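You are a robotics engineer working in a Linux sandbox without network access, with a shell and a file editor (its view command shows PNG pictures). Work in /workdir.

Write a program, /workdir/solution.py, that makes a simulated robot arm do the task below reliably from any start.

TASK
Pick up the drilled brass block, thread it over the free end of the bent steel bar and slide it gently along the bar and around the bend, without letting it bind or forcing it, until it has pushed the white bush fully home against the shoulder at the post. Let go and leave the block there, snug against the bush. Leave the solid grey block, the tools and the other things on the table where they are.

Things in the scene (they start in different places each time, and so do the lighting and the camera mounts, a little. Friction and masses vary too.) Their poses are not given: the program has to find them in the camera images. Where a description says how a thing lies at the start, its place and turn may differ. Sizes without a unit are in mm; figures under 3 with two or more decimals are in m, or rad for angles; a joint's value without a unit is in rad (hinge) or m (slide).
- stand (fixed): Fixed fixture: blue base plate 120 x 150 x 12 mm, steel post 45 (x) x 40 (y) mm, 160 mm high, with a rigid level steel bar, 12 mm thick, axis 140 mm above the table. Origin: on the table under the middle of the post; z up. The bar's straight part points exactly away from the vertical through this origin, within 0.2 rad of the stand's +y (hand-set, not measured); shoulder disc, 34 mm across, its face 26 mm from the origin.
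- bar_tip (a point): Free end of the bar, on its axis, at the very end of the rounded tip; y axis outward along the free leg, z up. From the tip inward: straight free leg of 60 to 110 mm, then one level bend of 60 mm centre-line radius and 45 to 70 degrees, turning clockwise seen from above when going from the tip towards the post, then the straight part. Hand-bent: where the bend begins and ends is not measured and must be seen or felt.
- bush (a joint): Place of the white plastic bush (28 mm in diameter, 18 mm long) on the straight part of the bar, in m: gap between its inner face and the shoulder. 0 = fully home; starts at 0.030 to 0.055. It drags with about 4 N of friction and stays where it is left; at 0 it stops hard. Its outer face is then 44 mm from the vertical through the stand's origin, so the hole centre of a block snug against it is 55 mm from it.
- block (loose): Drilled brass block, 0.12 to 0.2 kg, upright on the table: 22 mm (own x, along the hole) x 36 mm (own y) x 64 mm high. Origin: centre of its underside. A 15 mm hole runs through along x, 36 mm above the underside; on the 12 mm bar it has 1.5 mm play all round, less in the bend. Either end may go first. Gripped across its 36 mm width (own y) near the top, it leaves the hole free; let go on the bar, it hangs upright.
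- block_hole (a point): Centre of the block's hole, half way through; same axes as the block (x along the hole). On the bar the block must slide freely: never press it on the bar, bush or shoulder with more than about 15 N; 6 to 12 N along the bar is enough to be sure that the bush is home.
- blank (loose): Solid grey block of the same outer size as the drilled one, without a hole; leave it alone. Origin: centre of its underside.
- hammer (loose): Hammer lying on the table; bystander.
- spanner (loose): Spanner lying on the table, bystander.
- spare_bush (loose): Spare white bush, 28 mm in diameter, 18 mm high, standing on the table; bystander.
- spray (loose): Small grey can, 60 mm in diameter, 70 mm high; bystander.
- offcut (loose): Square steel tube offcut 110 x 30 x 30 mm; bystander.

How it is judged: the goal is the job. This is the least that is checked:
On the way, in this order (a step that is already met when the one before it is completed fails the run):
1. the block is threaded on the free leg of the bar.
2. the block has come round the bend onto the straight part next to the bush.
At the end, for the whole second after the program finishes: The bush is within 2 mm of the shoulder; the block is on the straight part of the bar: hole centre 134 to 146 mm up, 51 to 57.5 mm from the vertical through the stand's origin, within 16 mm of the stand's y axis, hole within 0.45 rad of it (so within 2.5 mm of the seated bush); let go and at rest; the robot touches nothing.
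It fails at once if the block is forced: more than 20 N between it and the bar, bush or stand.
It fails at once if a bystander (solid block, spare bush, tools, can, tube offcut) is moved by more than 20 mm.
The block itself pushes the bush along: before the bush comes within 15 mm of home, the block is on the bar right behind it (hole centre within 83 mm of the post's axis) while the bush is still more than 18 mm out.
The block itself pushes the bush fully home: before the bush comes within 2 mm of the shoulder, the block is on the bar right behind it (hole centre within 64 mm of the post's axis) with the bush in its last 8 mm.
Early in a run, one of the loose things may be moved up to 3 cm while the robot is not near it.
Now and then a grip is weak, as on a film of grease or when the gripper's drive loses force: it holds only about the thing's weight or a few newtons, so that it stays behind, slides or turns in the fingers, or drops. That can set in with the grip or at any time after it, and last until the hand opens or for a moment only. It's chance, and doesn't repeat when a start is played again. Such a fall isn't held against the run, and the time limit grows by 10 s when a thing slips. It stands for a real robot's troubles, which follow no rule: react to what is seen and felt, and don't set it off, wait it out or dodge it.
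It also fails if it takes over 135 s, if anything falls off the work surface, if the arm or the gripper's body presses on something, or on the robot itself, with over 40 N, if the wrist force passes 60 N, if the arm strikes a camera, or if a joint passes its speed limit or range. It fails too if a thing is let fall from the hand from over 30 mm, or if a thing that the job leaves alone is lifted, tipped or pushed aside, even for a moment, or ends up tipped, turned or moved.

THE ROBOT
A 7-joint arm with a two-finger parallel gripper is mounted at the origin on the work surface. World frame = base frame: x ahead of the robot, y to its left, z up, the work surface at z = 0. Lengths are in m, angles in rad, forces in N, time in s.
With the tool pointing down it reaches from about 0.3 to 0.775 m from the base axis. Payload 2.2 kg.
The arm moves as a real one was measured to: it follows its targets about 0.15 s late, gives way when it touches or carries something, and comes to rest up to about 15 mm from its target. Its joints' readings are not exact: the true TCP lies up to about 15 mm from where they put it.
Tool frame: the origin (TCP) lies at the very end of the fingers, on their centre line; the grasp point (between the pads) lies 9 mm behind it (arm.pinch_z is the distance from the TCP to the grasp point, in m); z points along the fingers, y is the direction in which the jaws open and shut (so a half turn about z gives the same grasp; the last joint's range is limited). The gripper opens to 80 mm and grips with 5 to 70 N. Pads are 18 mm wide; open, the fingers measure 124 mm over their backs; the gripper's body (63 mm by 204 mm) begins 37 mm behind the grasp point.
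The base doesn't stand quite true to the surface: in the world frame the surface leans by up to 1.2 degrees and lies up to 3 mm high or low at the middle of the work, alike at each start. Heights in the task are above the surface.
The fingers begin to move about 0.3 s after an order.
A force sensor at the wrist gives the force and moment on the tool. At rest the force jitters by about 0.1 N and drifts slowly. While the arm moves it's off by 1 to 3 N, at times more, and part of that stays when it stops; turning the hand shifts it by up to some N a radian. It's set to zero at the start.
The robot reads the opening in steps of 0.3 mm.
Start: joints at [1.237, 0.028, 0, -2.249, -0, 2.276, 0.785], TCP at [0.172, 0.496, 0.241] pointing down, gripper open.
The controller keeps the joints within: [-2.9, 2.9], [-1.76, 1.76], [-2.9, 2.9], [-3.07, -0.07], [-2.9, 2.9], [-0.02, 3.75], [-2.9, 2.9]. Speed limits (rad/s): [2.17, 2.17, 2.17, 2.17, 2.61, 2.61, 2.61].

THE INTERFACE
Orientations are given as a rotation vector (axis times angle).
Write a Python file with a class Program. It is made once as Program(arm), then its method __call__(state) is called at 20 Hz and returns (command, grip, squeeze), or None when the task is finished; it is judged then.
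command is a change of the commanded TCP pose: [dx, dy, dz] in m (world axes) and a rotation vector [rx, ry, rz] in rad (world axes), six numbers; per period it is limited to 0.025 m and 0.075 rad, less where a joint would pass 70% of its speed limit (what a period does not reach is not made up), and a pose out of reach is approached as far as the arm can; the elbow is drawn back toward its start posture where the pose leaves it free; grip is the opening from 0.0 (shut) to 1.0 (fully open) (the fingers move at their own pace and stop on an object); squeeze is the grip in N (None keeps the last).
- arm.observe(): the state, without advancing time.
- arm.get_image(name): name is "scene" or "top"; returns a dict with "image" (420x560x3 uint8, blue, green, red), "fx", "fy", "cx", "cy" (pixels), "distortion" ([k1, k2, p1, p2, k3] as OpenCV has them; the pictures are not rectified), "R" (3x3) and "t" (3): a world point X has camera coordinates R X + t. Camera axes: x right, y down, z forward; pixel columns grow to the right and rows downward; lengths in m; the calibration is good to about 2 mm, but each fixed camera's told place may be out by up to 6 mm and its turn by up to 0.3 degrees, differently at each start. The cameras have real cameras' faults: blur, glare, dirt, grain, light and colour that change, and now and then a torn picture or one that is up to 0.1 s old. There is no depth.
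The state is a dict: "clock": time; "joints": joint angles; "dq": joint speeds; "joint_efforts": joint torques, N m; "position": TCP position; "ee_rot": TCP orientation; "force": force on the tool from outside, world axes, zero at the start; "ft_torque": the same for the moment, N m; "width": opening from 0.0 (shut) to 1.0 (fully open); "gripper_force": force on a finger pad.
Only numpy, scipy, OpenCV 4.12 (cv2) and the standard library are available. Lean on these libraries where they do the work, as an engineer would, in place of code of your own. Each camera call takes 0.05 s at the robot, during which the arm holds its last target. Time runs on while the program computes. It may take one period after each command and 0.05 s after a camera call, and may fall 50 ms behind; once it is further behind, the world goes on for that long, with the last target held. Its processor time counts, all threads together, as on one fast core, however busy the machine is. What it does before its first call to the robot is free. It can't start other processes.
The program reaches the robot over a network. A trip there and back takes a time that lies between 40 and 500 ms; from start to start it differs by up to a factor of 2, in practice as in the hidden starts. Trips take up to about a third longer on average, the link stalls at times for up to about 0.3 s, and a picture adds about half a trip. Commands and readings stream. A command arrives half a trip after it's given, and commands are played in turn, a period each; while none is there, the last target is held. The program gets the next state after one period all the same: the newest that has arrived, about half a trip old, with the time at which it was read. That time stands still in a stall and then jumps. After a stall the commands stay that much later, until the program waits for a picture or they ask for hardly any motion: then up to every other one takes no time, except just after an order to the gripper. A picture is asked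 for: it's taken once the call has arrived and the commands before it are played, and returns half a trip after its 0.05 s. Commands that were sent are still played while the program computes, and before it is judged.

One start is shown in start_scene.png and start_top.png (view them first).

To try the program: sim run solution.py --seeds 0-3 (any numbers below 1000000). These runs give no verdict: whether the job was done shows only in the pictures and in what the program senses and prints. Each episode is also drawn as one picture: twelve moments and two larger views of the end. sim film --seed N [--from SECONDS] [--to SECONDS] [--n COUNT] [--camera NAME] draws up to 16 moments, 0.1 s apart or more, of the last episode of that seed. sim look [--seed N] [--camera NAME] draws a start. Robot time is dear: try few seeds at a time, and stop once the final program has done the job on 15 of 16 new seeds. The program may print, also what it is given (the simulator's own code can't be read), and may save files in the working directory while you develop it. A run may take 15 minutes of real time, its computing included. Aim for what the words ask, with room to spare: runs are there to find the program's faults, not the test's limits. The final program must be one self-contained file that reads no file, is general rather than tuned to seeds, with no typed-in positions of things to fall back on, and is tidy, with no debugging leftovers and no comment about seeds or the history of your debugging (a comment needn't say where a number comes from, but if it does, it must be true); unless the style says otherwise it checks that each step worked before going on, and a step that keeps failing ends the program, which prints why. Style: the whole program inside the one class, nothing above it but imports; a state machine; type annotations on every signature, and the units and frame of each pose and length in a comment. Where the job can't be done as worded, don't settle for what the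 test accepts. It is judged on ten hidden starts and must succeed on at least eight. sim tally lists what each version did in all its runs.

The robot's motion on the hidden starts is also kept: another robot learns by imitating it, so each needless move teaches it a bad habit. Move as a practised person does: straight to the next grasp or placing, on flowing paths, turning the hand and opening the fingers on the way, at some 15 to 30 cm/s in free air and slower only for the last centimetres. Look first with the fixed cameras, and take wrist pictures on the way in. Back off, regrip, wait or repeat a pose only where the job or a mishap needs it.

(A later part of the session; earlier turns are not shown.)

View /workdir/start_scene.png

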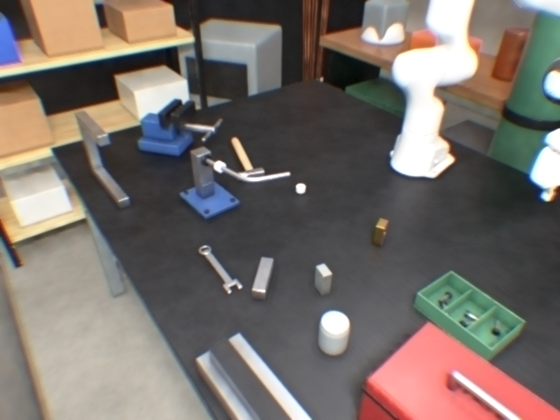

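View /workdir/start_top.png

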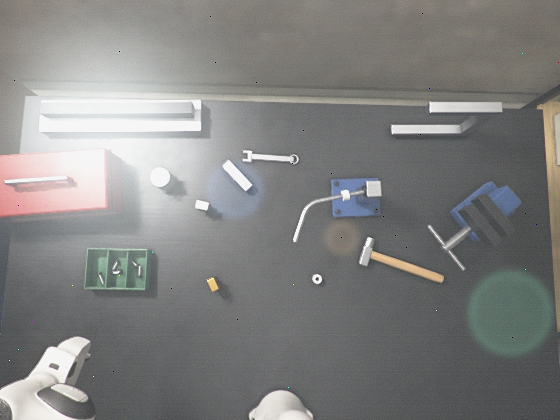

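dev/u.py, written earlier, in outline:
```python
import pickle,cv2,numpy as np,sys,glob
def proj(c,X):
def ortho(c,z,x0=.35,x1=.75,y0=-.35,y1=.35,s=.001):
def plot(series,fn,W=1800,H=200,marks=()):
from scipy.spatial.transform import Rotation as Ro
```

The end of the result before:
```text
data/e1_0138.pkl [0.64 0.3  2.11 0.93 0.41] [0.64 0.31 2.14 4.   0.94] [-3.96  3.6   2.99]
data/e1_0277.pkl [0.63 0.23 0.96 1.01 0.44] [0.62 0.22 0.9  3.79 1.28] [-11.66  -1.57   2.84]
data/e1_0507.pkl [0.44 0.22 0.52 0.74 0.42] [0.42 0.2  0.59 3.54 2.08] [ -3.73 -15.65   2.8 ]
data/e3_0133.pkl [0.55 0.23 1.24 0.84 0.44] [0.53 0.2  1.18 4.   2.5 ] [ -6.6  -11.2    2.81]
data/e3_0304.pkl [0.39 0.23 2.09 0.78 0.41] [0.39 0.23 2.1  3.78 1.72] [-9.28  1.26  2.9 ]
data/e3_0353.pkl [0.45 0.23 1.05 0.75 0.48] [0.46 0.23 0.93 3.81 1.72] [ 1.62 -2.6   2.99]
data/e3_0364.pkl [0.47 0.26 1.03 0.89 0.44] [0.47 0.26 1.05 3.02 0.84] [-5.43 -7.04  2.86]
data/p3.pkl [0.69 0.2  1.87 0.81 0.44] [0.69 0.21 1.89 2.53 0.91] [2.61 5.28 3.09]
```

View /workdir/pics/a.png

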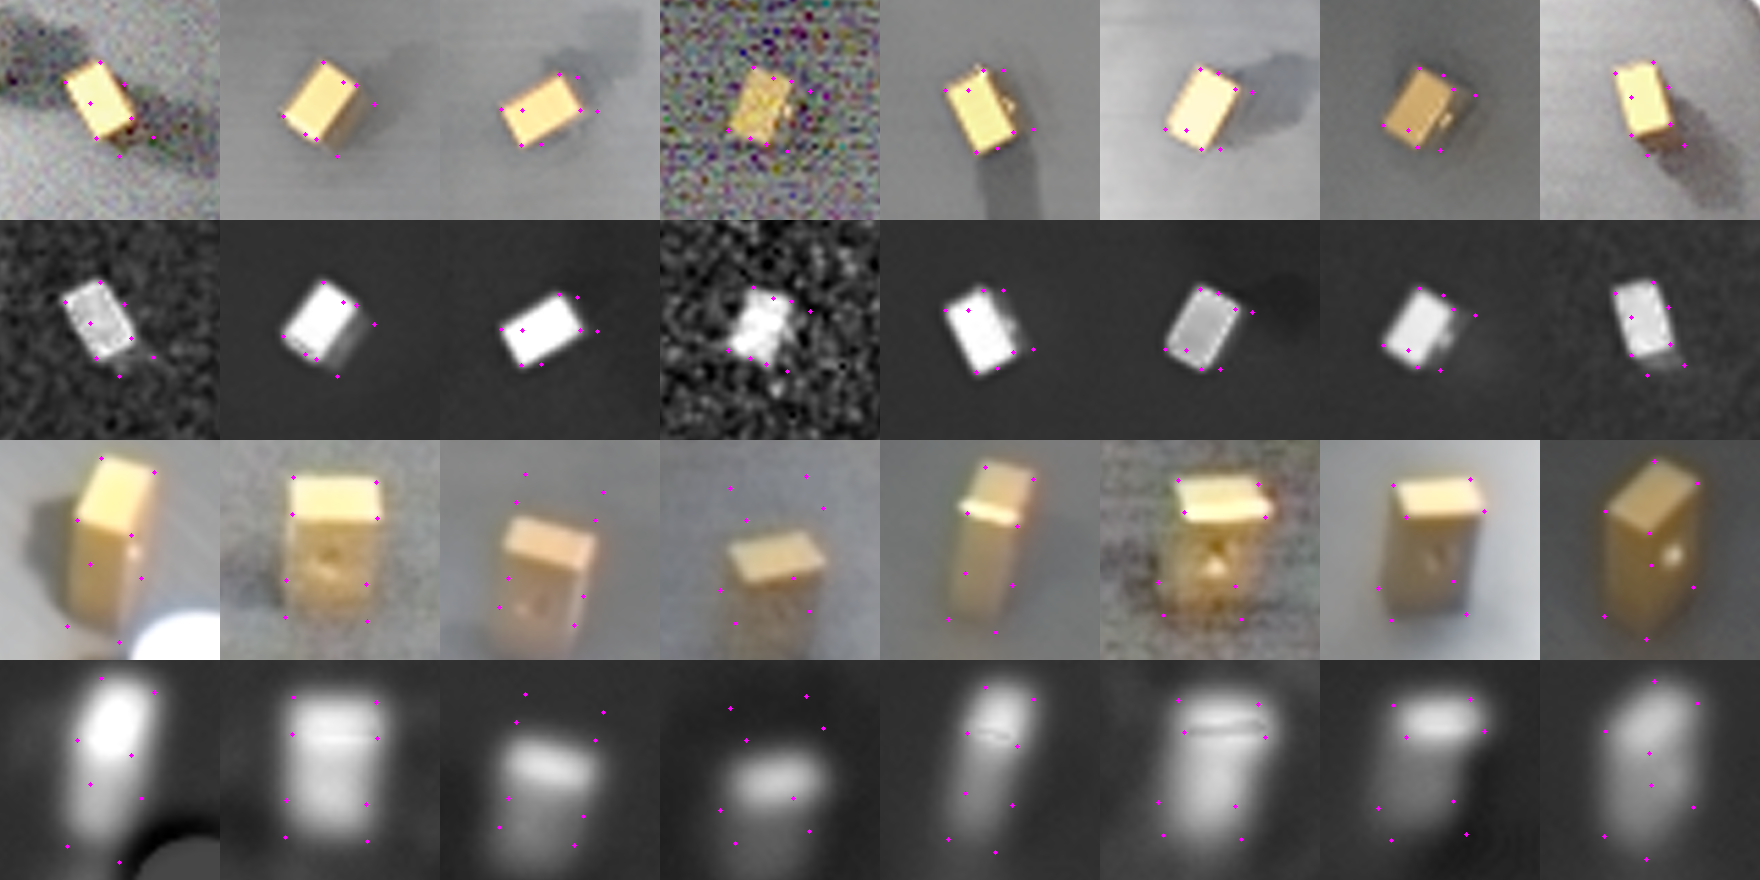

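```bash
cd /workdir; cat > solution.py <<'E'
from collections import deque
from typing import Any, Callable, Generator, Optional

import cv2
import numpy as np
from scipy import interpolate, ndimage, optimize, special
from scipy.spatial.transform import Rotation


class Program:
    """Threads the brass block on the bent bar and pushes the bush home with it.

    A state machine: each state is a generator that yields once a period and returns the next state's name.
    Lengths are in m, angles in rad, forces in N, times in s. "World" is the base frame; "tool" is the TCP frame.
    A place on the bar is its arc length s (m) from the post's axis, growing towards the tip.
    """

    Steps = Generator[None, None, Any]

    PERIOD = 0.05  # s

    # Arm: modified Denavit-Hartenberg rows (a in m, d in m, alpha in rad), and its position controller.
    LINKS = ((0, 0.333, 0), (0, 0, -np.pi / 2), (0, 0.316, np.pi / 2), (0.0825, 0, np.pi / 2),
             (-0.0825, 0.384, -np.pi / 2), (0, 0, np.pi / 2), (0.088, 0, np.pi / 2))
    WRIST_TO_TCP = 0.2192  # m along tool z; the wrist moment is about the wrist point
    FLANGE_TO_TCP = 0.1122  # m along tool z
    JOINT_SPEED = np.array([2.17, 2.17, 2.17, 2.17, 2.61, 2.61, 2.61])  # rad/s
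    JOINT_STIFFNESS = np.array([40.0, 30, 50, 25, 35, 25, 10])  # N m/rad
    FLANGE_STIFFNESS = np.array([750.0, 750, 750, 15, 15, 15])  # N/m and N m/rad
    JOINT_FRICTION = np.array([0.7, 0.85, 0.7, 0.85, 0.25, 0.85, 0.45])  # N m, the share that is fed forward

    # Calibration of the cell, fitted to table touches and to pictures of the arm.
    JOINT_ZERO = np.array([1.7, 10.3, 5.3, -1.2, 13.7, 9.2, 0.0]) * 1e-3  # rad, true angle less reading
    TABLE = np.array([-0.0067, 0.0122, 0.0101])  # world: surface z (m) = TABLE . (1, x, y)
    CAP_TO_TCP = 0.2888  # m along tool z from the round grey cap on the wrist
    CAP_RADIUS = 0.0325  # m

    # Parts, in m.
    BLOCK = np.array([0.022, 0.036, 0.064])  # block frame: x along the hole, z up
    HOLE_HEIGHT = 0.036  # above the block's underside
    BAR_HEIGHT = 0.140  # above the surface
    POST_HEIGHT = 0.160  # above the surface
    BEND_RADIUS = 0.060
    POST_BEHIND_PLATE = 0.023  # from the plate's middle to the post's axis, along the stand's -y
    HOME = 0.055  # s of the hole's centre when the bush is home

    # Plan, in m.
    GRIP_HEIGHT = 0.047  # TCP above the block's underside
    HOVER_HEIGHT = 0.135  # TCP above the surface while the grasp is aimed
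    STAND_OFF = 0.028  # hole's centre beyond the tip while the threading is aimed
    OPEN = 0.066  # jaw gap for grasping and letting go
    FULL_GAP = 0.080  # jaw gap at grip 1.0

    SQUEEZE = 50.0  # N
    TRIES = {"survey": 4, "find_block": 6, "hover": 6, "thread": 8, "regrip": 4, "stand_up": 3, "ease": 5}

    def __init__(self, arm: Any) -> None:
        self.arm = arm
        normal = np.r_[-self.TABLE[1:], 1.0]
        self.up = normal / np.linalg.norm(normal)  # world: the surface's normal
        self.level = Rotation.from_rotvec(np.cross([0, 0, 1], self.up))  # world z to the surface's normal

        self.hand_shift = np.zeros(3)  # world, m: where the top camera sees the hand, less where the joints put it
        self.scene_shift = np.zeros(3)  # scene camera frame, m: brings that camera into line with the top one
        self.bar = np.zeros(6)  # world x, y of the post (m), heading (rad), straight (m), bend (rad), s of the tip (m)
        self.bush_touch = 0.0  # s (m) of the hole's centre where the block meets the bush
        self.block = np.zeros(3)  # world x, y (m) and yaw (rad) of the standing block
        self.block_in_scene = np.zeros(3)  # the same, as the scene camera sees it
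        self.hole = np.zeros(3)  # tool frame, m: the hole's centre while the block is held
        self.flip = 0.0  # rad, 0 or +-pi: hand yaw less the bar's heading
        self.s = 0.0  # m: commanded place of the hole on the bar
        self.speed = 0.0  # m/s along the bar, towards the post
        self.felt_shift = np.zeros(3)  # world, m: where the bar is felt, less where it was seen
        self.felt_turn = 0.0  # rad about the vertical, likewise
        self.tare = np.zeros(6)  # world, N and N m: wrist reading with nothing touched
        self.wrenches = deque(maxlen=8)  # world, N and N m: the latest wrist readings
        self.visits = dict.fromkeys(self.TRIES, 0)

        state = arm.observe()
        self._read(state)
        self.goal, self.goal_turn = self.tcp.copy(), self.turn  # world: wanted TCP pose (m, rotation)
        self.aimed, self.aimed_turn = self.goal, self.goal_turn  # world: the last goal with its trim
        self.sent, self.sent_turn = state["position"].copy(), Rotation.from_rotvec(state["ee_rot"])  # controller's target
        self.trim = np.zeros(6)  # world, m and rad: learnt correction of the target
        self.lean = np.zeros(7)  # -1 to 1: which way each joint was last asked to move
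        self.trail = deque(maxlen=40)  # the latest (goal, goal_turn, trim)
        self.delay = 10  # periods from a command to the reading of its effect
        self.gap = self.FULL_GAP  # m: ordered jaw gap

        self.state = "survey"
        self.steps = self._enter(self.state)

    def __call__(self, state: dict) -> Optional[tuple]:
        self._read(state)
        while self.state != "done":
            try:
                next(self.steps)
                return self._servo(), self.gap / self.FULL_GAP, self.SQUEEZE
            except StopIteration as result:
                self.state = result.value
                self.steps = self._enter(self.state)
        return None

    def _enter(self, name: str) -> Steps:
        """Runs a state, or gives up if it has been tried too often."""
        if name in self.visits:
            self.visits[name] += 1
            if self.visits[name] > self.TRIES[name]:
                print(f"Giving up: '{name}' was tried {self.TRIES[name]} times.")
                return "done"
        return (yield from getattr(self, "_state_" + name)())

    def _trouble(self, why: str, following: str) -> str:
        print(f"{self.clock:5.1f} s, {self.state}: {why}")
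        return following

    # ---------------------------------------------------------------- states

    def _state_survey(self) -> Steps:
        """Finds the bar, the bush and the block with both cameras."""
        before = self.clock
        top, scene = self._look("top"), self._look("scene")
        self.delay = int(np.clip(((self.clock - before) / 2 + 0.1) / self.PERIOD, 6, 16))
        if not self._find_bar(top) or not self._align_scene(scene):
            yield
            return self._trouble("the bar is not seen clearly", "survey")
        return self._locate_block(top, self._shifted(scene))

    def _state_find_block(self) -> Steps:
        """Takes the open hand out of the top camera's way and looks for a block that was lost."""
        self.gap = self.OPEN
        aside = np.array([0.26, 0.40, 0.26])  # world, m: a viewing pose near the arm's start
        if np.linalg.norm(self.goal - aside) > 0.01:
            yield from self._move([self._above(self.goal, 0.24), aside], self._hand_down(self._nearest_yaw(self._yaw(), 1.0)))
        yield from self._wait(0.3)
        return self._locate_block(self._look("top"), self._look("scene"))

    def _state_hover(self) -> Steps:
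        """Goes over the block, sees where the hand truly is and whether the block is still there."""
        self.gap = self.OPEN
        yaw = self._nearest_yaw(self.block[2], np.clip(self._yaw(), -0.4, 1.4))
        over = self._above(self.block, self.HOVER_HEIGHT)
        yield from self._move([over + [0, 0, 0.04], over], self._hand_down(yaw))
        scene = self._look("scene")
        seen = self._see_standing(scene, self.block_in_scene, 0.045)
        if seen is None:
            return self._trouble("the block is not where it was", "find_block")
        if not self._see_hand():
            return self._trouble("the wrist is not seen", "hover")
        moved = seen - self.block_in_scene
        moved[2] = self._nearest_yaw(moved[2], 0.0)
        if np.linalg.norm(moved[:2]) > 0.005 or abs(moved[2]) > 0.25:
            self.block, self.block_in_scene = self.block + moved, seen
        return "grasp"

    def _state_grasp(self) -> Steps:
        """Comes down on the block and grips it across its width, above the hole."""
        turn = self._hand_down(self._nearest_yaw(self.block[2], self._yaw()))
        grip = self._above(self.block, self.GRIP_HEIGHT)
        self._zero_wrist()
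        free = yield from self._move([grip + 0.07 * self.up, grip + 0.02 * self.up, grip], turn, 0.15, self._bumped)
        if not free:
            return self._trouble("the hand met something on the way down", "find_block")
        if not (yield from self._close(self.BLOCK[1])):
            return self._trouble("the fingers did not close on the block", "find_block")
        self._note_hole(self._above(self.block, self.HOLE_HEIGHT))
        return "carry"

    def _state_carry(self) -> Steps:
        """Lifts the block and swings it in line with the free leg."""
        self.s = self.bar[5] + self.STAND_OFF
        heading = self.bar[2] + self.bar[4]
        self.flip = self._nearest_yaw(heading, self._yaw()) - heading
        end, turn = self._pose_on_bar(self.s)
        outside = self._pose_on_bar(self.s + 0.05)[0]
        start = self.tcp
        way = [start + [0, 0, 0.09], np.r_[start[:2], end[2] + 0.02], outside, end]
        if (yield from self._move(way, turn, 0.22, self._lost)):
            return "aim"
        if self.tcp[2] - start[2] < 0.04:
            return self._trouble("the block stayed behind", "hover")
        return self._trouble("the block fell", "find_block")

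    def _state_aim(self) -> Steps:
        """In front of the tip: checks the hand and the block in it once more."""
        yield from self._wait(0.2)
        self._see_hand()
        self._see_held(self._look("scene"))
        if self._lost():
            return self._trouble("the block fell", "find_block")
        return "thread"

    def _state_thread(self) -> Steps:
        """Feeds the hole over the tip, giving way to it."""
        self._zero_wrist()
        stuck = 0.0
        while self._place() > self.bar[5] - 0.002:
            if self._lost():
                return self._trouble("the block fell", "find_block")
            stuck = stuck + self.PERIOD if self._resistance() > 2.5 and self._progress() < 0.001 else 0.0
            if stuck > 1.2 or np.linalg.norm(self._wrench()[:3]) > 12:
                return self._trouble("the tip missed the hole", "back_off")
            self._feed(0.011, 6.0)
            yield
        return "slide"

    def _state_back_off(self) -> Steps:
        """After a miss: draws back and moves the aim towards where the tip was felt."""
        wrench = np.mean(self.wrenches, axis=0) - self.tare
        along, side = self._bar_axes(self.s)
        self.s = self.bar[5] + self.STAND_OFF
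        yield from self._move([self._pose_on_bar(self.s)[0]], self._pose_on_bar(self.s)[1], 0.05)
        self.speed = 0.0
        return "aim"

    def _state_slide(self) -> Steps:
        """Follows the bar round the bend, up to the bush."""
        bend_start, bend_end = self.bar[3] - 0.012, self.bar[3] + self.bar[4] * self.BEND_RADIUS + 0.015
        stuck = 0.0
        while self._place() > self.bush_touch + 0.008:
            if self._lost():
                return self._trouble("the block slipped from the fingers", "regrip")
            stuck = stuck + self.PERIOD if self._resistance() > 4.0 and self._progress() < 0.001 else 0.0
            if stuck > 1.0 or np.linalg.norm(self._wrench()[:3]) > 13:
                return self._trouble("the block binds", "ease")
            self._feed(0.020 if bend_start < self.s < bend_end or self.s < self.bush_touch else 0.028, 7.0)
            yield
        return "seat"

    def _state_ease(self) -> Steps:
        """Takes the push off a block that binds and lets it settle on the bar."""
        self.s, self.speed = self._place() + 0.002, 0.0
        for _ in range(25):
            self._feed(0.0, 7.0)
            yield
        return "slide"

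    def _state_seat(self) -> Steps:
        """Pushes the bush along until it stops hard."""
        firm = 0.0
        while firm < 0.25:
            if self._lost() or self._place() < self.HOME - 0.009:
                return self._trouble("the block slid in the fingers", "regrip")
            if np.linalg.norm(self._wrench()[:3]) > 15:
                break
            firm = firm + self.PERIOD if self._resistance() > 8.0 and self._progress() < 0.0004 else 0.0
            self._feed(np.interp(self._place() - self.HOME, [0.008, 0.022], [0.005, 0.016]), 10.0)
            yield
        if self._place() > self.HOME + 0.006:
            return self._trouble("the block stops short of home", "ease")
        return "release"

    def _state_release(self) -> Steps:
        """Lets go, lifts the hand clear and checks where the block hangs."""
        place = self._place()
        yield from self._let_go()
        seen = self._see_hanging(self._look("scene"), place)
        if seen is not None and seen > self.HOME + 0.006:
            return self._trouble("the block hangs short of home", "regrip")
        print(f"{self.clock:5.1f} s: the bush is home and the block hangs against it.")
        return "done"

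    def _state_regrip(self) -> Steps:
        """Opens the hand, sees where the block hangs on the bar and grips it afresh."""
        place = self._place()
        if self.gap == 0:
            yield from self._let_go()
        seen = self._see_hanging(self._look("scene"), place)
        if seen is None:
            return self._trouble("the block is not seen on the bar", "find_block")
        self.s, self.speed = max(seen, self.HOME), 0.0
        self.hole = np.array([0.0, 0.0, self.GRIP_HEIGHT - self.HOLE_HEIGHT])
        grip, turn = self._pose_on_bar(self.s)
        grip = grip - 0.0015 * self.up
        self._zero_wrist()
        free = yield from self._move([grip + 0.05 * self.up, grip + 0.02 * self.up, grip], turn, 0.12, self._bumped)
        if not free or not (yield from self._close(self.BLOCK[1])):
            yield from self._let_go()
            return self._trouble("the block was not gripped", "regrip")
        return "slide"

    # ---------------------------------------------------------------- moves

    def _move(self, way: list, turn: Rotation, speed: float = 0.25, stop: Optional[Callable[[], bool]] = None) -> Steps:
        """Sweeps the TCP along a Bezier curve with the control points `way` (world, m) at about `speed` (m/s).

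        Returns False if `stop` cut it short.
        """
        curve = interpolate.BPoly(np.array([self.goal, *way])[:, None], [0, 1])
        knots = np.linspace(0, 1, 80)
        lengths = np.r_[0, np.cumsum(np.linalg.norm(np.diff(curve(knots), axis=0), axis=1) + 1e-9)]
        first, sweep = self.goal_turn, (turn * self.goal_turn.inv()).as_rotvec()
        count = int((max(lengths[-1] / speed, np.linalg.norm(sweep) / 0.9) + 0.45) / self.PERIOD)
        ramp = min(0.5, 0.55 / (count * self.PERIOD))
        phase = (np.arange(count) + 0.5) / count
        shares = np.cumsum(np.sin(np.pi / 2 * np.clip(np.minimum(phase, 1 - phase) / ramp, 0, 1)) ** 2)
        for share in shares / shares[-1]:
            if stop and stop():
                self.goal = self.tcp.copy() if stop == self._bumped else self.goal
                return False
            self.goal = curve(np.interp(share * lengths[-1], lengths, knots))
            self.goal_turn = Rotation.from_rotvec(share * sweep) * first
            yield
        return True

    def _wait(self, seconds: float) -> Steps:
        for _ in range(round(seconds / self.PERIOD)):
            self._learn_trim()
            yield

    def _close(self, width: float) -> Steps:
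        """Closes the fingers once the hand has arrived; True if they hold something `width` (m) wide."""
        for _ in range(40):
            if np.linalg.norm(self.tcp - self.goal) < 0.008:
                break
            if self._bumped():
                self.goal = self.tcp.copy()
                return False
            yield
        self.gap = 0.0
        widths = deque([np.inf], maxlen=4)
        for _ in range(60):
            if self.pad_force < 1:
                self._learn_trim()
            yield
            if self.fresh:
                widths.append(self.width)
            if self.width < width + 0.010 and np.ptp(widths) < 0.0005:
                break
        return abs(self.width - width) < 0.0025

    def _let_go(self) -> Steps:
        """Takes the push off, opens the fingers and lifts the hand clear of the bar."""
        self.gap = self.OPEN
        self.s, self.speed = min(self._place(), self.s + 0.012), 0.0
        self.goal, self.goal_turn = self._pose_on_bar(self.s)
        for _ in range(60):
            if self.width > self.BLOCK[1] + 0.006:
                break
            yield
        yield from self._move([self.goal + 0.09 * self.up], self.goal_turn, 0.2)

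    def _feed(self, speed: float, push: float) -> None:
        """One period along the bar at up to `speed` (m/s) and `push` (N), yielding to side force and twist."""
        place, wrench, resistance = self._place(), self._wrench(), self._resistance()
        along = self._bar_axes(place)[0]
        side_force = wrench[:3] - (wrench[:3] @ along) * along
        side_force *= max(0.0, 1 - 0.7 / (np.linalg.norm(side_force) + 1e-9))
        lever = self.turn.apply(self.hole + [0, 0, self.WRIST_TO_TCP])  # world, m: wrist to hole
        twist = (wrench[3:] - np.cross(lever, wrench[:3])) @ self.up
        twist -= np.clip(twist, -0.04, 0.04)
        if self.fresh:
            self.felt_shift += self.PERIOD * 0.0006 * np.clip(side_force, -6, 6)
            self.felt_turn += self.PERIOD * 0.12 * np.clip(twist, -0.4, 0.4)
        self._learn_trim(along, np.r_[0.0006 * side_force, 0.06 * twist * self.up])

        # The target may lead the hole by the distance covered in the delay, plus what the push needs.
        lead = speed * self.delay * self.PERIOD + 0.005 + max(resistance, 0.0) / 900
        wanted = speed * min(np.clip((push - resistance) / 2.5, -1, 1), np.clip((lead - place + self.s) / 0.003, 0, 1))
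        self.speed = min(wanted, self.speed + 0.002)
        self.s -= self.speed * self.PERIOD
        self.goal, self.goal_turn = self._pose_on_bar(self.s)

    # ---------------------------------------------------------------- arm

    def _kinematics(self, joints: np.ndarray) -> tuple:
        """TCP position (world, m), its rotation and its Jacobian (world) for joint angles (rad)."""
        frame, axes, origins = np.eye(4), [], []
        for (a, d, alpha), angle in zip(self.LINKS, joints):
            ca, sa, c, s = np.cos(alpha), np.sin(alpha), np.cos(angle), np.sin(angle)
            frame = frame @ [[c, -s, 0, a], [s * ca, c * ca, -sa, -d * sa], [s * sa, c * sa, ca, d * ca], [0, 0, 0, 1]]
            axes.append(frame[:3, 2])
            origins.append(frame[:3, 3])
        tcp = origins[-1] + self.WRIST_TO_TCP * axes[-1]
        turn = Rotation.from_matrix(frame[:3, :3]) * Rotation.from_rotvec([0, 0, -np.pi / 4])
        return tcp, turn, np.vstack([np.cross(axes, tcp - origins).T, np.transpose(axes)])

    def _read(self, state: dict) -> None:
        """Takes in a reading, with the TCP pose (world, m) corrected by the calibration."""
        self.fresh = not self.wrenches or state["clock"] > self.clock
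        self.clock = state["clock"]
        tcp, self.turn, self.jacobian = self._kinematics(state["joints"] + self.JOINT_ZERO)
        self.tcp = tcp + self.hand_shift
        self.read_error = self.tcp - state["position"]  # world, m
        self.read_turn_error = self.turn * Rotation.from_rotvec(state["ee_rot"]).inv()
        self.tcp_speed = np.linalg.norm(self.jacobian[:3] @ state["dq"])  # m/s
        self.width, self.pad_force = state["width"] * self.FULL_GAP, state["gripper_force"]
        if self.fresh:
            if not self.wrenches:
                self.track = deque(maxlen=6)  # world, m: the latest TCP positions
            self.wrenches.append(np.r_[state["force"], state["ft_torque"]])
            self.track.append(self.tcp)

    def _servo(self) -> np.ndarray:
        """The command (world, m and rad) that brings the TCP to the goal in spite of the joints' friction."""
        self.trail.append((self.goal, self.goal_turn, self.trim))
        aimed, aimed_turn = self.goal + self.trim[:3], Rotation.from_rotvec(self.trim[3:]) * self.goal_turn
        to_joints = np.linalg.pinv(self.jacobian)
        motion = to_joints @ np.r_[aimed - self.aimed, (aimed_turn * self.aimed_turn.inv()).as_rotvec()]
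        self.aimed, self.aimed_turn = aimed, aimed_turn
        self.lean = np.clip(self.lean + motion / 0.0015, -1, 1)

        flange = self.jacobian.copy()
        flange[:3] += np.cross(flange[3:].T, self.turn.apply([0, 0, -self.FLANGE_TO_TCP])).T
        stiffness = np.diag(self.JOINT_STIFFNESS) + flange.T @ np.diag(self.FLANGE_STIFFNESS) @ flange
        extra = self.jacobian @ np.linalg.solve(stiffness, self.JOINT_FRICTION * self.lean)
        target = aimed + extra[:3] - self.read_error
        target_turn = self.read_turn_error.inv() * Rotation.from_rotvec(extra[3:]) * aimed_turn

        step = np.r_[target - self.sent, (target_turn * self.sent_turn.inv()).as_rotvec()]
        step /= max(1.0, np.linalg.norm(step[:3]) / 0.022, np.linalg.norm(step[3:]) / 0.07,
                    np.max(np.abs(to_joints @ step) / (0.6 * self.JOINT_SPEED * self.PERIOD)))
        self.sent, self.sent_turn = self.sent + step[:3], Rotation.from_rotvec(step[3:]) * self.sent_turn
        return step

    def _learn_trim(self, along: Optional[np.ndarray] = None, give: Optional[np.ndarray] = None) -> None:
        """Trims the target by how far the TCP is off its recent path.

        On the bar, errors in the direction `along` (world) are left alone and `give` (world, m and rad) is allowed.
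        """
        if not self.fresh or self.tcp_speed > 0.05 or not self.trail:
            return
        recent = list(self.trail)[-self.delay - 8:]
        goal, goal_turn, _ = min(recent, key=lambda past: np.linalg.norm(past[0] - self.tcp))
        error = np.r_[self.tcp - goal, (self.turn * goal_turn.inv()).as_rotvec()]
        change = self.trail[-min(self.delay, len(self.trail))][2] - error - self.trim
        if along is not None:
            change += give
            change[:3] -= (change[:3] @ along) * along
        self.trim = np.clip(self.trim + 0.12 * change, -np.repeat([0.012, 0.05], 3), np.repeat([0.012, 0.05], 3))

    def _zero_wrist(self) -> None:
        self.tare = np.mean(list(self.wrenches)[-3:], axis=0)

    def _wrench(self) -> np.ndarray:
        """Force (N) and moment (N m) from what is touched, in world axes."""
        return np.mean(list(self.wrenches)[-2:], axis=0) - self.tare

    def _bumped(self) -> bool:
        return np.linalg.norm(self._wrench()[:3]) > 6.0

    def _lost(self) -> bool:
        return abs(self.width - self.BLOCK[1]) > 0.004

    def _progress(self) -> float:
        """How far (m) the TCP has moved over the latest readings."""
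        return np.linalg.norm(self.track[-1] - self.track[0])

    def _yaw(self) -> float:
        """Heading (rad, world) of the goal's tool x axis, unwrapped about the middle of the last joint's range."""
        x, y, _ = self.goal_turn.apply([1, 0, 0])
        return (np.arctan2(y, x) - 1.0 + np.pi) % (2 * np.pi) + 1.0 - np.pi

    @staticmethod
    def _nearest_yaw(yaw: float, near: float) -> float:
        """`yaw` (rad) give or take half turns, closest to `near`."""
        return near + (yaw - near + np.pi / 2) % np.pi - np.pi / 2

    def _hand_down(self, yaw: float) -> Rotation:
        """Hand square to the surface, with tool x at the heading `yaw` (rad, world)."""
        return self.level * Rotation.from_euler("xz", [np.pi, yaw])

    def _note_hole(self, hole: np.ndarray) -> None:
        """Notes where the hole (world, m) lies in the hand; the jaws centre it sideways."""
        self.hole = self.turn.inv().apply(hole - self.tcp) * [1, 0, 1]

    # ---------------------------------------------------------------- geometry

    def _above(self, place: np.ndarray, height: float) -> np.ndarray:
        """World point (m) at the x, y of `place`, `height` (m) above the surface."""
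        xy = np.asarray(place)[..., :2]
        return np.concatenate([xy, (self.TABLE[0] + xy @ self.TABLE[1:] + height)[..., None]], axis=-1)

    def _bar_path(self, bar: Any, s: Any) -> tuple:
        """Points (world, m) on the axis of a bar laid out like self.bar, and its outward heading (rad), at s (m)."""
        x, y, heading, straight, bend = bar[:5]
        turned = np.clip((s - straight) / self.BEND_RADIUS, 0, bend)
        leg = np.maximum(s - straight - bend * self.BEND_RADIUS, 0)
        tangent = np.exp(1j * turned)
        flat = np.minimum(s, straight) + 1j * self.BEND_RADIUS * (1 - tangent) + leg * tangent
        flat = x + 1j * y + flat * np.exp(1j * heading)
        return self._above(np.stack([flat.real, flat.imag], -1), self.BAR_HEIGHT), heading + turned

    def _bar_axes(self, s: float) -> tuple:
        """Unit vectors (world) outward along the bar and to its left, at s (m)."""
        axes = (self.level * Rotation.from_euler("z", self._bar_path(self.bar, s)[1])).as_matrix()
        return axes[:, 0], axes[:, 1]

    def _pose_on_bar(self, s: float) -> tuple:
        """TCP pose (world, m and rotation) that has the hole at s (m), square to the bar under the whole block."""
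        points, headings = self._bar_path(self.bar, s + np.linspace(-0.5, 0.5, 7) * self.BLOCK[0])
        turn = self._hand_down(headings.mean() + self.flip + self.felt_turn)
        return points.mean(0) + self.felt_shift - turn.apply(self.hole), turn

    def _place(self) -> float:
        """s (m) of the hole's centre, by the joints."""
        hole = self.tcp + self.turn.apply(self.hole) - self.felt_shift
        s = np.arange(0.02, self.bar[5] + 0.08, 0.00025)
        return s[np.linalg.norm(self._bar_path(self.bar, s)[0] - hole, axis=1).argmin()]

    def _resistance(self) -> float:
        """Force (N) against the block's travel towards the post."""
        return self._wrench()[:3] @ self._bar_axes(self._place())[0]

    # ---------------------------------------------------------------- pictures

    def _look(self, name: str) -> dict:
        """A picture with its calibration, rid of stuck pixels and tint, as layers of grey, yellow and blue."""
        view = self.arm.get_image(name)
        self._read(self.arm.observe())
        image = view["image"].astype(np.float32)
        ring = np.uint8([[1, 1, 1], [1, 0, 1], [1, 1, 1]])
        stuck = (image > cv2.dilate(image, ring) + 50) | (image < cv2.erode(image, ring) - 50)
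        image = np.where(stuck, cv2.medianBlur(image, 3), image)
        middle = image[150:300:2, 150:400:2] + 5
        blue, green, red = cv2.split(image / np.median(middle / middle[..., 1:2], axis=(0, 1)))
        view = dict(view, grey=0.15 * blue + 0.55 * green + 0.3 * red, yellow=0.6 * red + 0.4 * green - blue,
                    brass=np.minimum(red, green) - blue, blue=(blue - red) / (blue + red + 30))
        return self._shifted(view) if name == "scene" else view

    def _shifted(self, scene: dict) -> dict:
        told = scene.get("told_t", scene["t"])
        return dict(scene, told_t=told, t=told + self.scene_shift)

    @staticmethod
    def _eye(view: dict) -> np.ndarray:
        """The camera's position (world, m)."""
        return -view["R"].T @ view["t"]

    @staticmethod
    def _project(view: dict, points: np.ndarray) -> np.ndarray:
        """Pixels (column, row) of world points (m)."""
        matrix = np.array([[view["fx"], 0, view["cx"]], [0, view["fy"], view["cy"]], [0, 0, 1]])
        camera = points @ view["R"].T + view["t"]
        flat = camera[..., :2] / camera[..., 2:]
        flat = flat * (1 + view["distortion"][0] * (flat ** 2).sum(-1, keepdims=True))
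        return flat * matrix.diagonal()[:2] + matrix[:2, 2]

    def _unproject(self, view: dict, pixels: np.ndarray, height: float) -> np.ndarray:
        """World points (m) that lie `height` (m) above the surface and show at `pixels` (column, row)."""
        matrix = np.array([[view["fx"], 0, view["cx"]], [0, view["fy"], view["cy"]], [0, 0, 1]])
        flat = cv2.undistortPoints(np.array(pixels, float).reshape(-1, 1, 2), matrix, view["distortion"])
        rays, eye = np.c_[flat[:, 0], np.ones(len(flat))] @ view["R"], self._eye(view)
        return eye + ((self._above(eye, height) - eye) @ self.up / (rays @ self.up))[:, None] * rays

    def _sample(self, view: dict, layer: np.ndarray, points: np.ndarray) -> np.ndarray:
        """Values of a picture layer at world points (m)."""
        pixels = self._project(view, points)
        return ndimage.map_coordinates(layer, [pixels[..., 1], pixels[..., 0]], order=1, mode="nearest")

    def _silhouette(self, view: dict, boxes: list, margin: int) -> np.ndarray:
        """Mask of boxes, each (centre (world, m), axes, size (m)), grown by `margin` pixels."""
        mask = np.zeros(view["grey"].shape, np.uint8)
        cube = np.array(np.meshgrid(*[[-0.5, 0.5]] * 3)).reshape(3, -1).T
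        for centre, axes, size in boxes:
            corners = self._project(view, centre + (cube * size) @ axes.T)
            cv2.fillConvexPoly(mask, cv2.convexHull(np.int32(np.round(corners))), 1)
        return cv2.dilate(mask, cv2.getStructuringElement(cv2.MORPH_ELLIPSE, (2 * margin + 1,) * 2)) > 0

    def _hand_mask(self, view: dict) -> np.ndarray:
        """Pixels that the gripper's body and fingers cover."""
        parts = [([0, 0, -0.078], [0.046, 0.204, 0.064])]  # tool frame, m: centre and size
        for side in (-1, 1):
            parts.append(([0, side * (self.width / 2 + 0.006), -0.010], [0.020, 0.012, 0.020]))
            parts.append(([0, side * (self.width / 2 + 0.011), -0.035], [0.020, 0.022, 0.030]))
        axes = self.turn.as_matrix()
        return self._silhouette(view, [(self.tcp + axes @ centre, axes, size) for centre, size in parts], 2)

    def _see_hand(self) -> bool:
        """Finds the cap on the wrist from above and corrects the hand's position by it."""
        view = self._look("top")
        grey = cv2.GaussianBlur(view["grey"], (0, 0), 0.7)
        angles = np.linspace(0, 2 * np.pi, 48, endpoint=False)
        ring = self.turn.apply(np.c_[np.cos(angles), np.sin(angles), 0 * angles])
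        centre = expected = self.tcp + self.turn.apply([0, 0, -self.CAP_TO_TCP])  # world, m
        for span, step, gap in ((0.024, 0.002, 0.003), (0.0025, 0.00025, 0.0015)):
            offsets = np.arange(-span, span + step / 2, step)
            centres = centre + np.stack(np.meshgrid(offsets, offsets, [0]), -1).reshape(-1, 1, 3)
            contrast = (self._sample(view, grey, centres + (self.CAP_RADIUS + gap) * ring)
                        - self._sample(view, grey, centres + (self.CAP_RADIUS - gap) * ring))
            best = (np.sign(contrast) * np.sqrt(np.abs(contrast))).mean(1).argmax()
            centre = centres[best, 0]
        if np.mean(contrast[best] > 0.25 * max(np.median(contrast[best]), 4)) < 0.8:
            return False
        shift = centre - expected
        self.hand_shift, self.tcp, self.read_error = self.hand_shift + shift, self.tcp + shift, self.read_error + shift
        self.goal, self.aimed = self.goal + shift, self.aimed + shift
        self.trail = deque(((goal + shift, *rest) for goal, *rest in self.trail), self.trail.maxlen)
        return True

    # ---------------------------------------------------------------- seeing the bar

    def _find_plate(self, view: dict) -> Optional[np.ndarray]:
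        """World x, y (m) of the post and heading (rad) of the stand's y axis, from the blue base plate."""
        blue = cv2.GaussianBlur(view["blue"], (0, 0), 1.0)
        found = []
        for level in (0.07, 0.1, 0.14, 0.18, 0.24):
            mask = cv2.morphologyEx(np.uint8(blue > level), cv2.MORPH_OPEN, np.ones((3, 3)))
            mask = cv2.morphologyEx(mask, cv2.MORPH_CLOSE, np.ones((9, 9)))
            for contour in cv2.findContours(mask, cv2.RETR_EXTERNAL, cv2.CHAIN_APPROX_NONE)[0]:
                if len(contour) > 80:
                    outline = self._unproject(view, cv2.convexHull(contour), 0.012)[:, :2]
                    centre, size, angle = cv2.minAreaRect(np.float32(outline))
                    heading = np.radians(angle + 90 * (size[1] > size[0])) % np.pi
                    found.append((abs(min(size) - 0.120) + abs(max(size) - 0.150), *centre, heading))
        if not found or min(found)[0] > 0.025:
            return None
        _, x, y, heading = min(found)
        return np.array([x - self.POST_BEHIND_PLATE * np.cos(heading), y - self.POST_BEHIND_PLATE * np.sin(heading), heading])

    def _strip(self, view: dict, bar: np.ndarray, s: np.ndarray, across: Any, lift: float = 0.0) -> np.ndarray:
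        """Brightness at s (m, rows) and `across` (m to the left, columns), `lift` (m) above the bar's axis."""
        points, heading = self._bar_path(bar, s)
        left = np.stack([-np.sin(heading), np.cos(heading), 0 * heading], -1)
        grid = points[:, None] + np.reshape(across, (-1, 1)) * left[:, None] + lift * self.up
        return np.sqrt(self._sample(view, view["grey"], grid) + 5)

    @staticmethod
    def _stripe(profiles: np.ndarray, places: np.ndarray, width: float) -> tuple:
        """Middle (m) and strength of the bright stripe `width` (m) wide in each row sampled at `places` (m)."""
        slope = ndimage.gaussian_filter1d(profiles, 1.5, axis=1, order=1)
        half = round(width / 2 / (places[1] - places[0]))
        places = places[half:-half]
        score = np.sqrt(slope[:, :-2 * half].clip(0) * (-slope[:, 2 * half:]).clip(0))
        peak = score.max(1, keepdims=True)
        weight = (score - 0.5 * peak).clip(1e-12) * (np.abs(places - places[score.argmax(1), None]) < 0.004)
        return weight @ places / weight.sum(1), peak[:, 0] + 1e-9

    def _bar_misfit(self, view: dict, bar: np.ndarray, start: float, width: float) -> Callable:
        """Measures the bar's middle from s = `start` (m) on; gives the sideways misfit (m) of any bar to that."""
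        s, across = np.arange(start, bar[5] - 0.008, 0.002), np.arange(-0.024, 0.024, 0.0005)
        offset, strength = self._stripe(ndimage.gaussian_filter1d(self._strip(view, bar, s, across), 1.0, axis=0), across, width)
        weight = (strength / np.median(strength)).clip(0.3, 1)
        points, heading = self._bar_path(bar, s)
        seen = points[:, :2] + offset[:, None] * np.c_[-np.sin(heading), np.cos(heading)]

        def misfit(other: np.ndarray) -> np.ndarray:
            axis, angle = self._bar_path(other, s)
            return weight * ((seen - axis[:, :2]) * np.c_[-np.sin(angle), np.cos(angle)]).sum(1)
        return misfit

    def _bar_end(self, view: dict, bar: np.ndarray, s: np.ndarray) -> float:
        """The s (m), among those given, where the bright bar ends."""
        strip = self._strip(view, bar, s, [-0.013, -0.002, 0, 0.002, 0.013])
        ridge = strip[:, 1:4].mean(1) - strip[:, [0, 4]].mean(1)
        return s[np.cumsum((ridge / np.median(ridge[:20])).clip(0, 1) - 0.5).argmax()]

    def _find_bar(self, top: dict) -> bool:
        """Fits the bar, the post and the bush in the top picture."""
        plate = self._find_plate(top)
        if plate is None:
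            return False
        ridge = cv2.morphologyEx(cv2.GaussianBlur(top["grey"], (0, 0), 0.8), cv2.MORPH_TOPHAT,
                                 cv2.getStructuringElement(cv2.MORPH_ELLIPSE, (9, 9)))
        ridge = cv2.GaussianBlur(np.sqrt(ridge), (0, 0), 1.0)
        grid = np.meshgrid(plate[2] + np.linspace(-0.26, 0.26, 27), np.arange(0.10, 0.22, 0.005), np.radians(np.arange(44, 73, 4)))
        heading, straight, bend = (axis.reshape(-1, 1) for axis in grid)
        tip = straight + bend * self.BEND_RADIUS + 0.06
        points = self._bar_path([*plate[:2], heading, straight, bend], 0.08 + np.linspace(0, 1, 30) * (tip - 0.08))[0]
        best = self._sample(top, ridge, points).mean(1).argmax()
        bar = np.r_[plate[:2], heading[best], straight[best], bend[best], tip[best]]
        for _ in range(3):
            misfit, post = self._bar_misfit(top, bar, 0.03, 0.012), bar[:2].copy()
            bar[:5] = optimize.least_squares(lambda p: np.r_[misfit(p) / 0.0005, (p[:2] - post) / 0.003], bar[:5],
                                             loss="cauchy", x_scale=[0.01, 0.01, 0.1, 0.01, 0.1]).x
            clear = np.mean(np.abs(misfit(bar)) < 0.0015)
            bar[5] = self._bar_end(top, bar, bar[3] + bar[4] * self.BEND_RADIUS + np.arange(0.04, 0.12, 0.0005))

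        s = np.arange(-0.032, 0.032, 0.0005)
        post_top = self._strip(top, bar, s, [-0.015, -0.011, 0.011, 0.015], self.POST_HEIGHT - self.BAR_HEIGHT)
        slide = self._stripe(post_top.mean(1)[None], s, 0.040)[0][0]
        bar += slide * np.array([np.cos(bar[2]), np.sin(bar[2]), 0, -1, 0, -1])
        s = np.arange(0.048, 0.108, 0.0005)
        bush = self._strip(top, bar, s, [-0.011, -0.009, 0.009, 0.011], 0.005)
        self.bar, self.bush_touch = bar, self._stripe(bush.mean(1)[None], s, 0.018)[0][0] + 0.009 + self.BLOCK[0] / 2
        leg = bar[5] - bar[3] - bar[4] * self.BEND_RADIUS
        return clear > 0.7 and 0.72 < bar[4] < 1.29 and 0.052 < leg < 0.118

    def _align_scene(self, scene: dict) -> bool:
        """Shifts the scene camera so that it sees the bar where the top camera does."""
        bar = self.bar.copy()
        outward = np.array([np.cos(bar[2] + bar[4]), np.sin(bar[2] + bar[4])])
        for _ in range(4):
            misfit = self._bar_misfit(scene, bar, self.bush_touch + 0.008, 0.016)
            beyond = self._bar_end(scene, bar, bar[5] + np.arange(-0.04, 0.025, 0.0005)) - bar[5]
            shift = optimize.least_squares(lambda d: np.r_[misfit(bar + np.r_[d, 0, 0, 0, 0]), 3 * (d @ outward - beyond)] / 0.001,
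                                           [0, 0], loss="soft_l1", x_scale=0.01).x
            bar[:2] += shift
        self.scene_shift = self.scene_shift + scene["R"] @ (self._above(bar, 0) - self._above(self.bar, 0)) * [1, 1, 0]
        return np.linalg.norm(self.scene_shift) < 0.03

    # ---------------------------------------------------------------- seeing the block

    def _block_misfit(self, view: dict, pose: tuple, pixels: np.ndarray, blurs: np.ndarray) -> np.ndarray:
        """What is left at `pixels` of a blurred, flat-shaded block at `pose` (centre (world, m), axes) on a plain ground."""
        centre, axes = pose
        half, towards = axes * self.BLOCK / 2, (self._eye(view) - centre) @ axes
        square = np.array([[1, 1], [-1, 1], [-1, -1], [1, -1]])
        depths = []  # pixels: how far inside each edge of each face that is turned to the camera
        for k in range(3):
            corners = self._project(view, centre + np.sign(towards[k]) * half[:, k] + square @ np.delete(half, k, 1).T)
            edges = np.roll(corners, -1, 0) - corners
            normals = edges[:, ::-1] * [-1, 1] / np.linalg.norm(edges, axis=1, keepdims=True)
            normals *= np.sign((corners.mean(0) - corners[0]) @ normals[0])
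            depths.append(pixels @ normals.T - (corners * normals).sum(1))
        left = []
        for layer, weight, blur in (("yellow", 0.2, blurs[0]), ("grey", 0.12, blurs[1])):
            inside = special.ndtr(np.array(depths) / blur)
            faces = (inside[..., :2] + inside[..., 2:] - 1).clip(0).prod(-1).T * (np.abs(towards) > self.BLOCK / 2)
            ground = 1 - faces.sum(1, keepdims=True)
            basis = np.c_[faces, ground, ground * (pixels - pixels.mean(0)) / 10]
            signal = weight * view[layer][pixels[:, 1], pixels[:, 0]]
            left.append(signal - basis @ np.linalg.solve(basis.T @ basis + 0.02 * np.eye(6), basis.T @ signal))
        return np.concatenate(left)

    def _fit_block(self, view: dict, pose: Callable, guesses: list, scale: list, refine: int = 2) -> tuple:
        """Best parameters for `pose`, which maps them to (centre (world, m), axes), and the share of misfit left."""
        window = self._silhouette(view, [(*pose(guess), self.BLOCK) for guess in guesses], 4) & ~self._hand_mask(view)
        pixels = np.argwhere(window)[:, ::-1]
        if len(pixels) < 80:
            return guesses[0], 1.0
        blurs = [2.8, 1.1] if "told_t" in view else [0.9, 0.5]  # pixels: colour and brightness

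        def misfit(p: np.ndarray) -> np.ndarray:
            return self._block_misfit(view, pose(p[:-2]), pixels, 0.3 + np.abs(p[-2:] - 0.3))
        starts = sorted((np.r_[guess, blurs] for guess in guesses), key=lambda p: np.sqrt(1 + misfit(p) ** 2).sum())
        fit = min((optimize.least_squares(misfit, p, loss="soft_l1", x_scale=[*scale, 0.3, 0.3], max_nfev=12, ftol=1e-3)
                   for p in starts[:refine]), key=lambda result: result.cost)
        return fit.x[:-2], np.var(fit.fun[:len(pixels)]) / np.var(0.2 * view["yellow"][window])

    def _standing(self, place: np.ndarray) -> tuple:
        """Centre (world, m) and axes of the block standing at x, y (world, m) and yaw (rad)."""
        return self._above(place, self.BLOCK[2] / 2), (self.level * Rotation.from_euler("z", place[2])).as_matrix()

    def _brass_spots(self, view: dict, region: np.ndarray) -> list:
        """Pixel centres of the block-sized yellow patches in the mask `region`, yellowest first."""
        brass = cv2.GaussianBlur(view["brass"], (0, 0), 1.8)
        brass = brass - np.median(brass[region])
        peaks = np.argwhere((brass == cv2.dilate(brass, np.ones((15, 15)))) & region & (brass > 8))
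        spots = []
        for row, column in sorted(peaks, key=lambda peak: -brass[tuple(peak)])[:12]:
            _, labels, stats, centres = cv2.connectedComponentsWithStats(np.uint8(brass > 0.5 * brass[row, column]))
            label = labels[row, column]
            if stats[label, 4] > 35 and np.hypot(*stats[label, 2:4]) < 48:
                spots.append(centres[label])
        return spots

    def _see_standing(self, scene: dict, near: np.ndarray, reach: float) -> Optional[np.ndarray]:
        """x, y (world, m) and yaw (rad) of the block in the scene picture, if it stands within `reach` (m) of `near`."""
        region = self._silhouette(scene, [(*self._standing(near), self.BLOCK + [2 * reach, 2 * reach, 0])], 0)
        spots = self._brass_spots(scene, region & ~self._hand_mask(scene))
        guesses = [near] + [np.r_[self._unproject(scene, spot, height)[0, :2], near[2] + turn]
                            for spot in spots[:1] for height in (0.064, 0.05, 0.036) for turn in (-0.5, 0, 0.5)]
        place, misfit = self._fit_block(scene, self._standing, guesses, [0.002, 0.002, 0.1])
        return place if misfit < 0.3 and np.linalg.norm((place - near)[:2]) < reach else None

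    def _locate_block(self, top: dict, scene: dict) -> str:
        """Finds the block on the table and names the state that picks it up."""
        rows, columns = np.mgrid[0:top["grey"].shape[0]:4, 0:top["grey"].shape[1]:4]
        x, y, _ = self._unproject(top, np.c_[columns.ravel(), rows.ravel()], 0.04).T
        in_reach = np.uint8((x > 0.2) & (np.abs(np.hypot(x, y) - 0.55) < 0.28)).reshape(rows.shape)
        region = cv2.resize(in_reach, top["grey"].shape[::-1], interpolation=cv2.INTER_NEAREST) > 0
        for spot in self._brass_spots(top, region)[:3]:
            xy = self._unproject(top, spot, 0.06)[0, :2]
            guesses = [np.r_[xy, yaw] for yaw in np.arange(6) * np.pi / 6]
            place, misfit = self._fit_block(top, self._standing, guesses, [0.002, 0.002, 0.1])
            seen = self._see_standing(scene, place, 0.045) if misfit < 0.5 else None
            if seen is not None:
                self.block = place
                self.block_in_scene = seen if np.linalg.norm((seen - place)[:2]) < 0.009 else place
                return "hover"
        return self._trouble("the block is not seen", "find_block")

    def _see_held(self, scene: dict) -> None:
        """Checks whether the block has slid or turned in the fingers."""
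        def pose(p: np.ndarray) -> tuple:
            turn = self.turn * Rotation.from_euler("y", p[2])
            hole = self.tcp + self.turn.apply(self.hole + [p[0], 0, p[1]])
            return hole + turn.apply([0, 0, self.HOLE_HEIGHT - self.BLOCK[2] / 2]), turn.as_matrix()
        guesses = [np.array([x, z, 0.0]) for x in (-0.004, 0, 0.004) for z in (0, 0.005, 0.01)]
        self.slip = self._fit_block(scene, pose, guesses, [0.002, 0.002, 0.1])

    def _see_hanging(self, scene: dict, near: float) -> Optional[float]:
        """s (m) of the block hanging on the bar, looked for from `near` (m) back towards the tip."""
        def pose(p: np.ndarray) -> tuple:
            point, heading = self._bar_path(self.bar, p[0])
            centre = point + (self.BLOCK[2] / 2 - self.HOLE_HEIGHT - 0.0015) * self.up
            return centre, (self.level * Rotation.from_euler("z", heading)).as_matrix()
        guesses = [np.array([s]) for s in np.arange(max(near - 0.008, self.HOME - 0.004), near + 0.05, 0.004)]
        place, misfit = self._fit_block(scene, pose, guesses, [0.002])
        self.hang = place, misfit
        return place[0] if misfit < 0.6 else None
E
cat > dev/tail.py <<'E'

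_P=Program
import pickle,time,traceback
class _Arm:
    def __init__(s,a,o): s.a=a; s.o=o; s.pinch_z=a.pinch_z
    def observe(s): return s.a.observe()
    def get_image(s,n):
        v=s.a.get_image(n); s.o.ims.append(dict(v,name=n,st=s.a.observe(),state=s.o.state,snap=s.o.snap())); return v
class Program(_P):
    def __init__(s,arm):
        s.ims=[];s.log=[];s.last=None
        super().__init__(_Arm(arm,s))
    def snap(s): return {k:np.copy(getattr(s,k)) for k in('hand_shift','scene_shift','bar','bush_touch','block','block_in_scene','hole','flip','felt_shift')}
    def __call__(s,st):
        st=s.fault(st)
        try: o=super().__call__(st)
        except Exception: traceback.print_exc(); print(traceback.format_exc()); o=None
        if o is not None: o=s.fault_out(o)
        on=s.state in('thread','slide','seat','ease','back_off','release')
        s.log.append(dict(st,state=s.state,tcp=s.tcp,turn=s.turn.as_rotvec(),goal=s.goal,gturn=s.goal_turn.as_rotvec(),sent=s.sent,trim=s.trim,lean=s.lean,s=s.s,place=s._place() if on else np.nan,tare=s.tare,felt=np.r_[s.felt_shift,s.felt_turn],hole=s.hole,bar=s.bar))
        if s.state!=s.last:
            r=lambda v:np.round(np.array(v)*1e3,1).tolist(); m=''
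            if s.state=='hover': m=f"bar {np.round(s.bar,3).tolist()} bush {r(s.bush_touch)} blk {np.round(s.block,3).tolist()} dsc {r(s.block_in_scene-s.block)} delay {s.delay}"
            if s.state=='grasp': m=f"hand {r(s.hand_shift)} blk {np.round(s.block,3).tolist()}"
            if s.state=='carry': m=f"hole {r(s.hole)} err {r(s.tcp-s.goal)}"
            if s.state=='thread': m=f"hand {r(s.hand_shift)} slip {r(s.slip[0]) if hasattr(s,'slip') else ''} {round(s.slip[1],2) if hasattr(s,'slip') else ''}"
            if s.state in('slide','seat','release'): m=f"felt {r(s.felt_shift)} {r(s.felt_turn)} place {r(s._place())} res {s._resistance():.1f}"
            if s.state=='done' and hasattr(s,'hang'): m=f"hang {r(s.hang[0])} {s.hang[1]:.2f}"
            print(f"  [{s.clock:.1f}] {s.state} {m}"); s.last=s.state
        if o is None or s.clock>130:
            k='%05d'%(abs(s.ims[0]['t'][0])*1e6); pickle.dump((s.log,s.ims),open(f'data/r{TAG}_{k}.pkl','wb')); print('  key',k); return None
        return o
    def fault(s,st): return st
    def fault_out(s,o): return o
E
cat > dev/go.sh <<'E'
# usage: go.sh tag seeds [fault file]
cd /workdir; (cat solution.py; echo "TAG='$1'"; cat dev/tail.py; [ -n "$3" ] && cat $3) > dev/run.py; sim run dev/run.py --seeds $2 | grep -v 'drawn, picture\|printed:' | sed 's/(forces smoothed.*limit)//'
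E
cat > dev/off.py <<'E'
from u import *
sys.path.insert(0,'.')
from solution import Program
np.set_printoptions(precision=3,suppress=True,linewidth=200)
class Fake:
    def __init__(s,ims): s.ims=ims; s.i=0; s.st=ims[0]['st']
    def observe(s): return s.st
    def get_image(s,n):
        while s.ims[s.i]['name']!=n: s.i+=1
        c=s.ims[s.i]; s.i+=1; s.st=c['st']; return {k:c[k] for k in('image','fx','fy','cx','cy','distortion','R','t')}
if __name__=='__main__':
  import time
  for f in sorted(glob.glob(sys.argv[1])):
    log,ims=pickle.load(open(f,'rb')); a=Fake(ims); p=Program(a); t=time.process_time()
    g=p._state_survey()
    try: next(g); r='retry'
    except StopIteration as e: r=e.value
    print(f[5:],r,p.bar,round(p.bush_touch,4),p.block,(p.block_in_scene-p.block)*1e3,p.scene_shift*1e3,round(time.process_time()-t,2))
E
OMP_NUM_THREADS=1 python3 dev/off.py 'data/e[13]*'
```

```text
e1_0138.pkl hover [ 0.555 -0.173  1.574  0.152  0.79   0.266] 0.091 [0.642 0.305 2.111] [ 1.811  1.892 34.864] [7.703 2.85  0.   ] 0.32
e1_0277.pkl hover [ 0.639 -0.249  1.644  0.157  1.093  0.313] 0.0986 [0.633 0.227 0.954] [  0.846   3.826 -52.173] [ 5.665 -8.408  0.   ] 0.26
e1_0507.pkl hover [ 0.655 -0.228  1.532  0.141  0.978  0.3  ] 0.0983 [0.437 0.224 0.518] [ 1.731  2.916 32.884] [-10.876   1.526   0.   ] 0.26
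e3_0133.pkl hover [ 0.611 -0.185  1.757  0.177  0.929  0.323] 0.0855 [0.548 0.228 1.238] [ 4.44   5.647 35.804] [-4.028  1.015  0.   ] 0.3
e3_0304.pkl hover [ 0.677 -0.105  1.469  0.157  1.149  0.282] 0.104 [0.389 0.226 2.09 ] [4.001 7.538 4.835] [ 4.333 -0.718  0.   ] 0.28
e3_0353.pkl retry [ 0.679 -0.121  1.465  0.147  0.702  0.267] 0.0858 [0. 0. 0.] [0. 0. 0.] [0. 0. 0.] 0.11
e3_0364.pkl hover [ 0.646 -0.287  1.57   0.141  0.865  0.29 ] 0.1043 [0.468 0.263 1.031] [ -1.829   7.451 -22.982] [-6.026 -3.202  0.   ] 0.25
```

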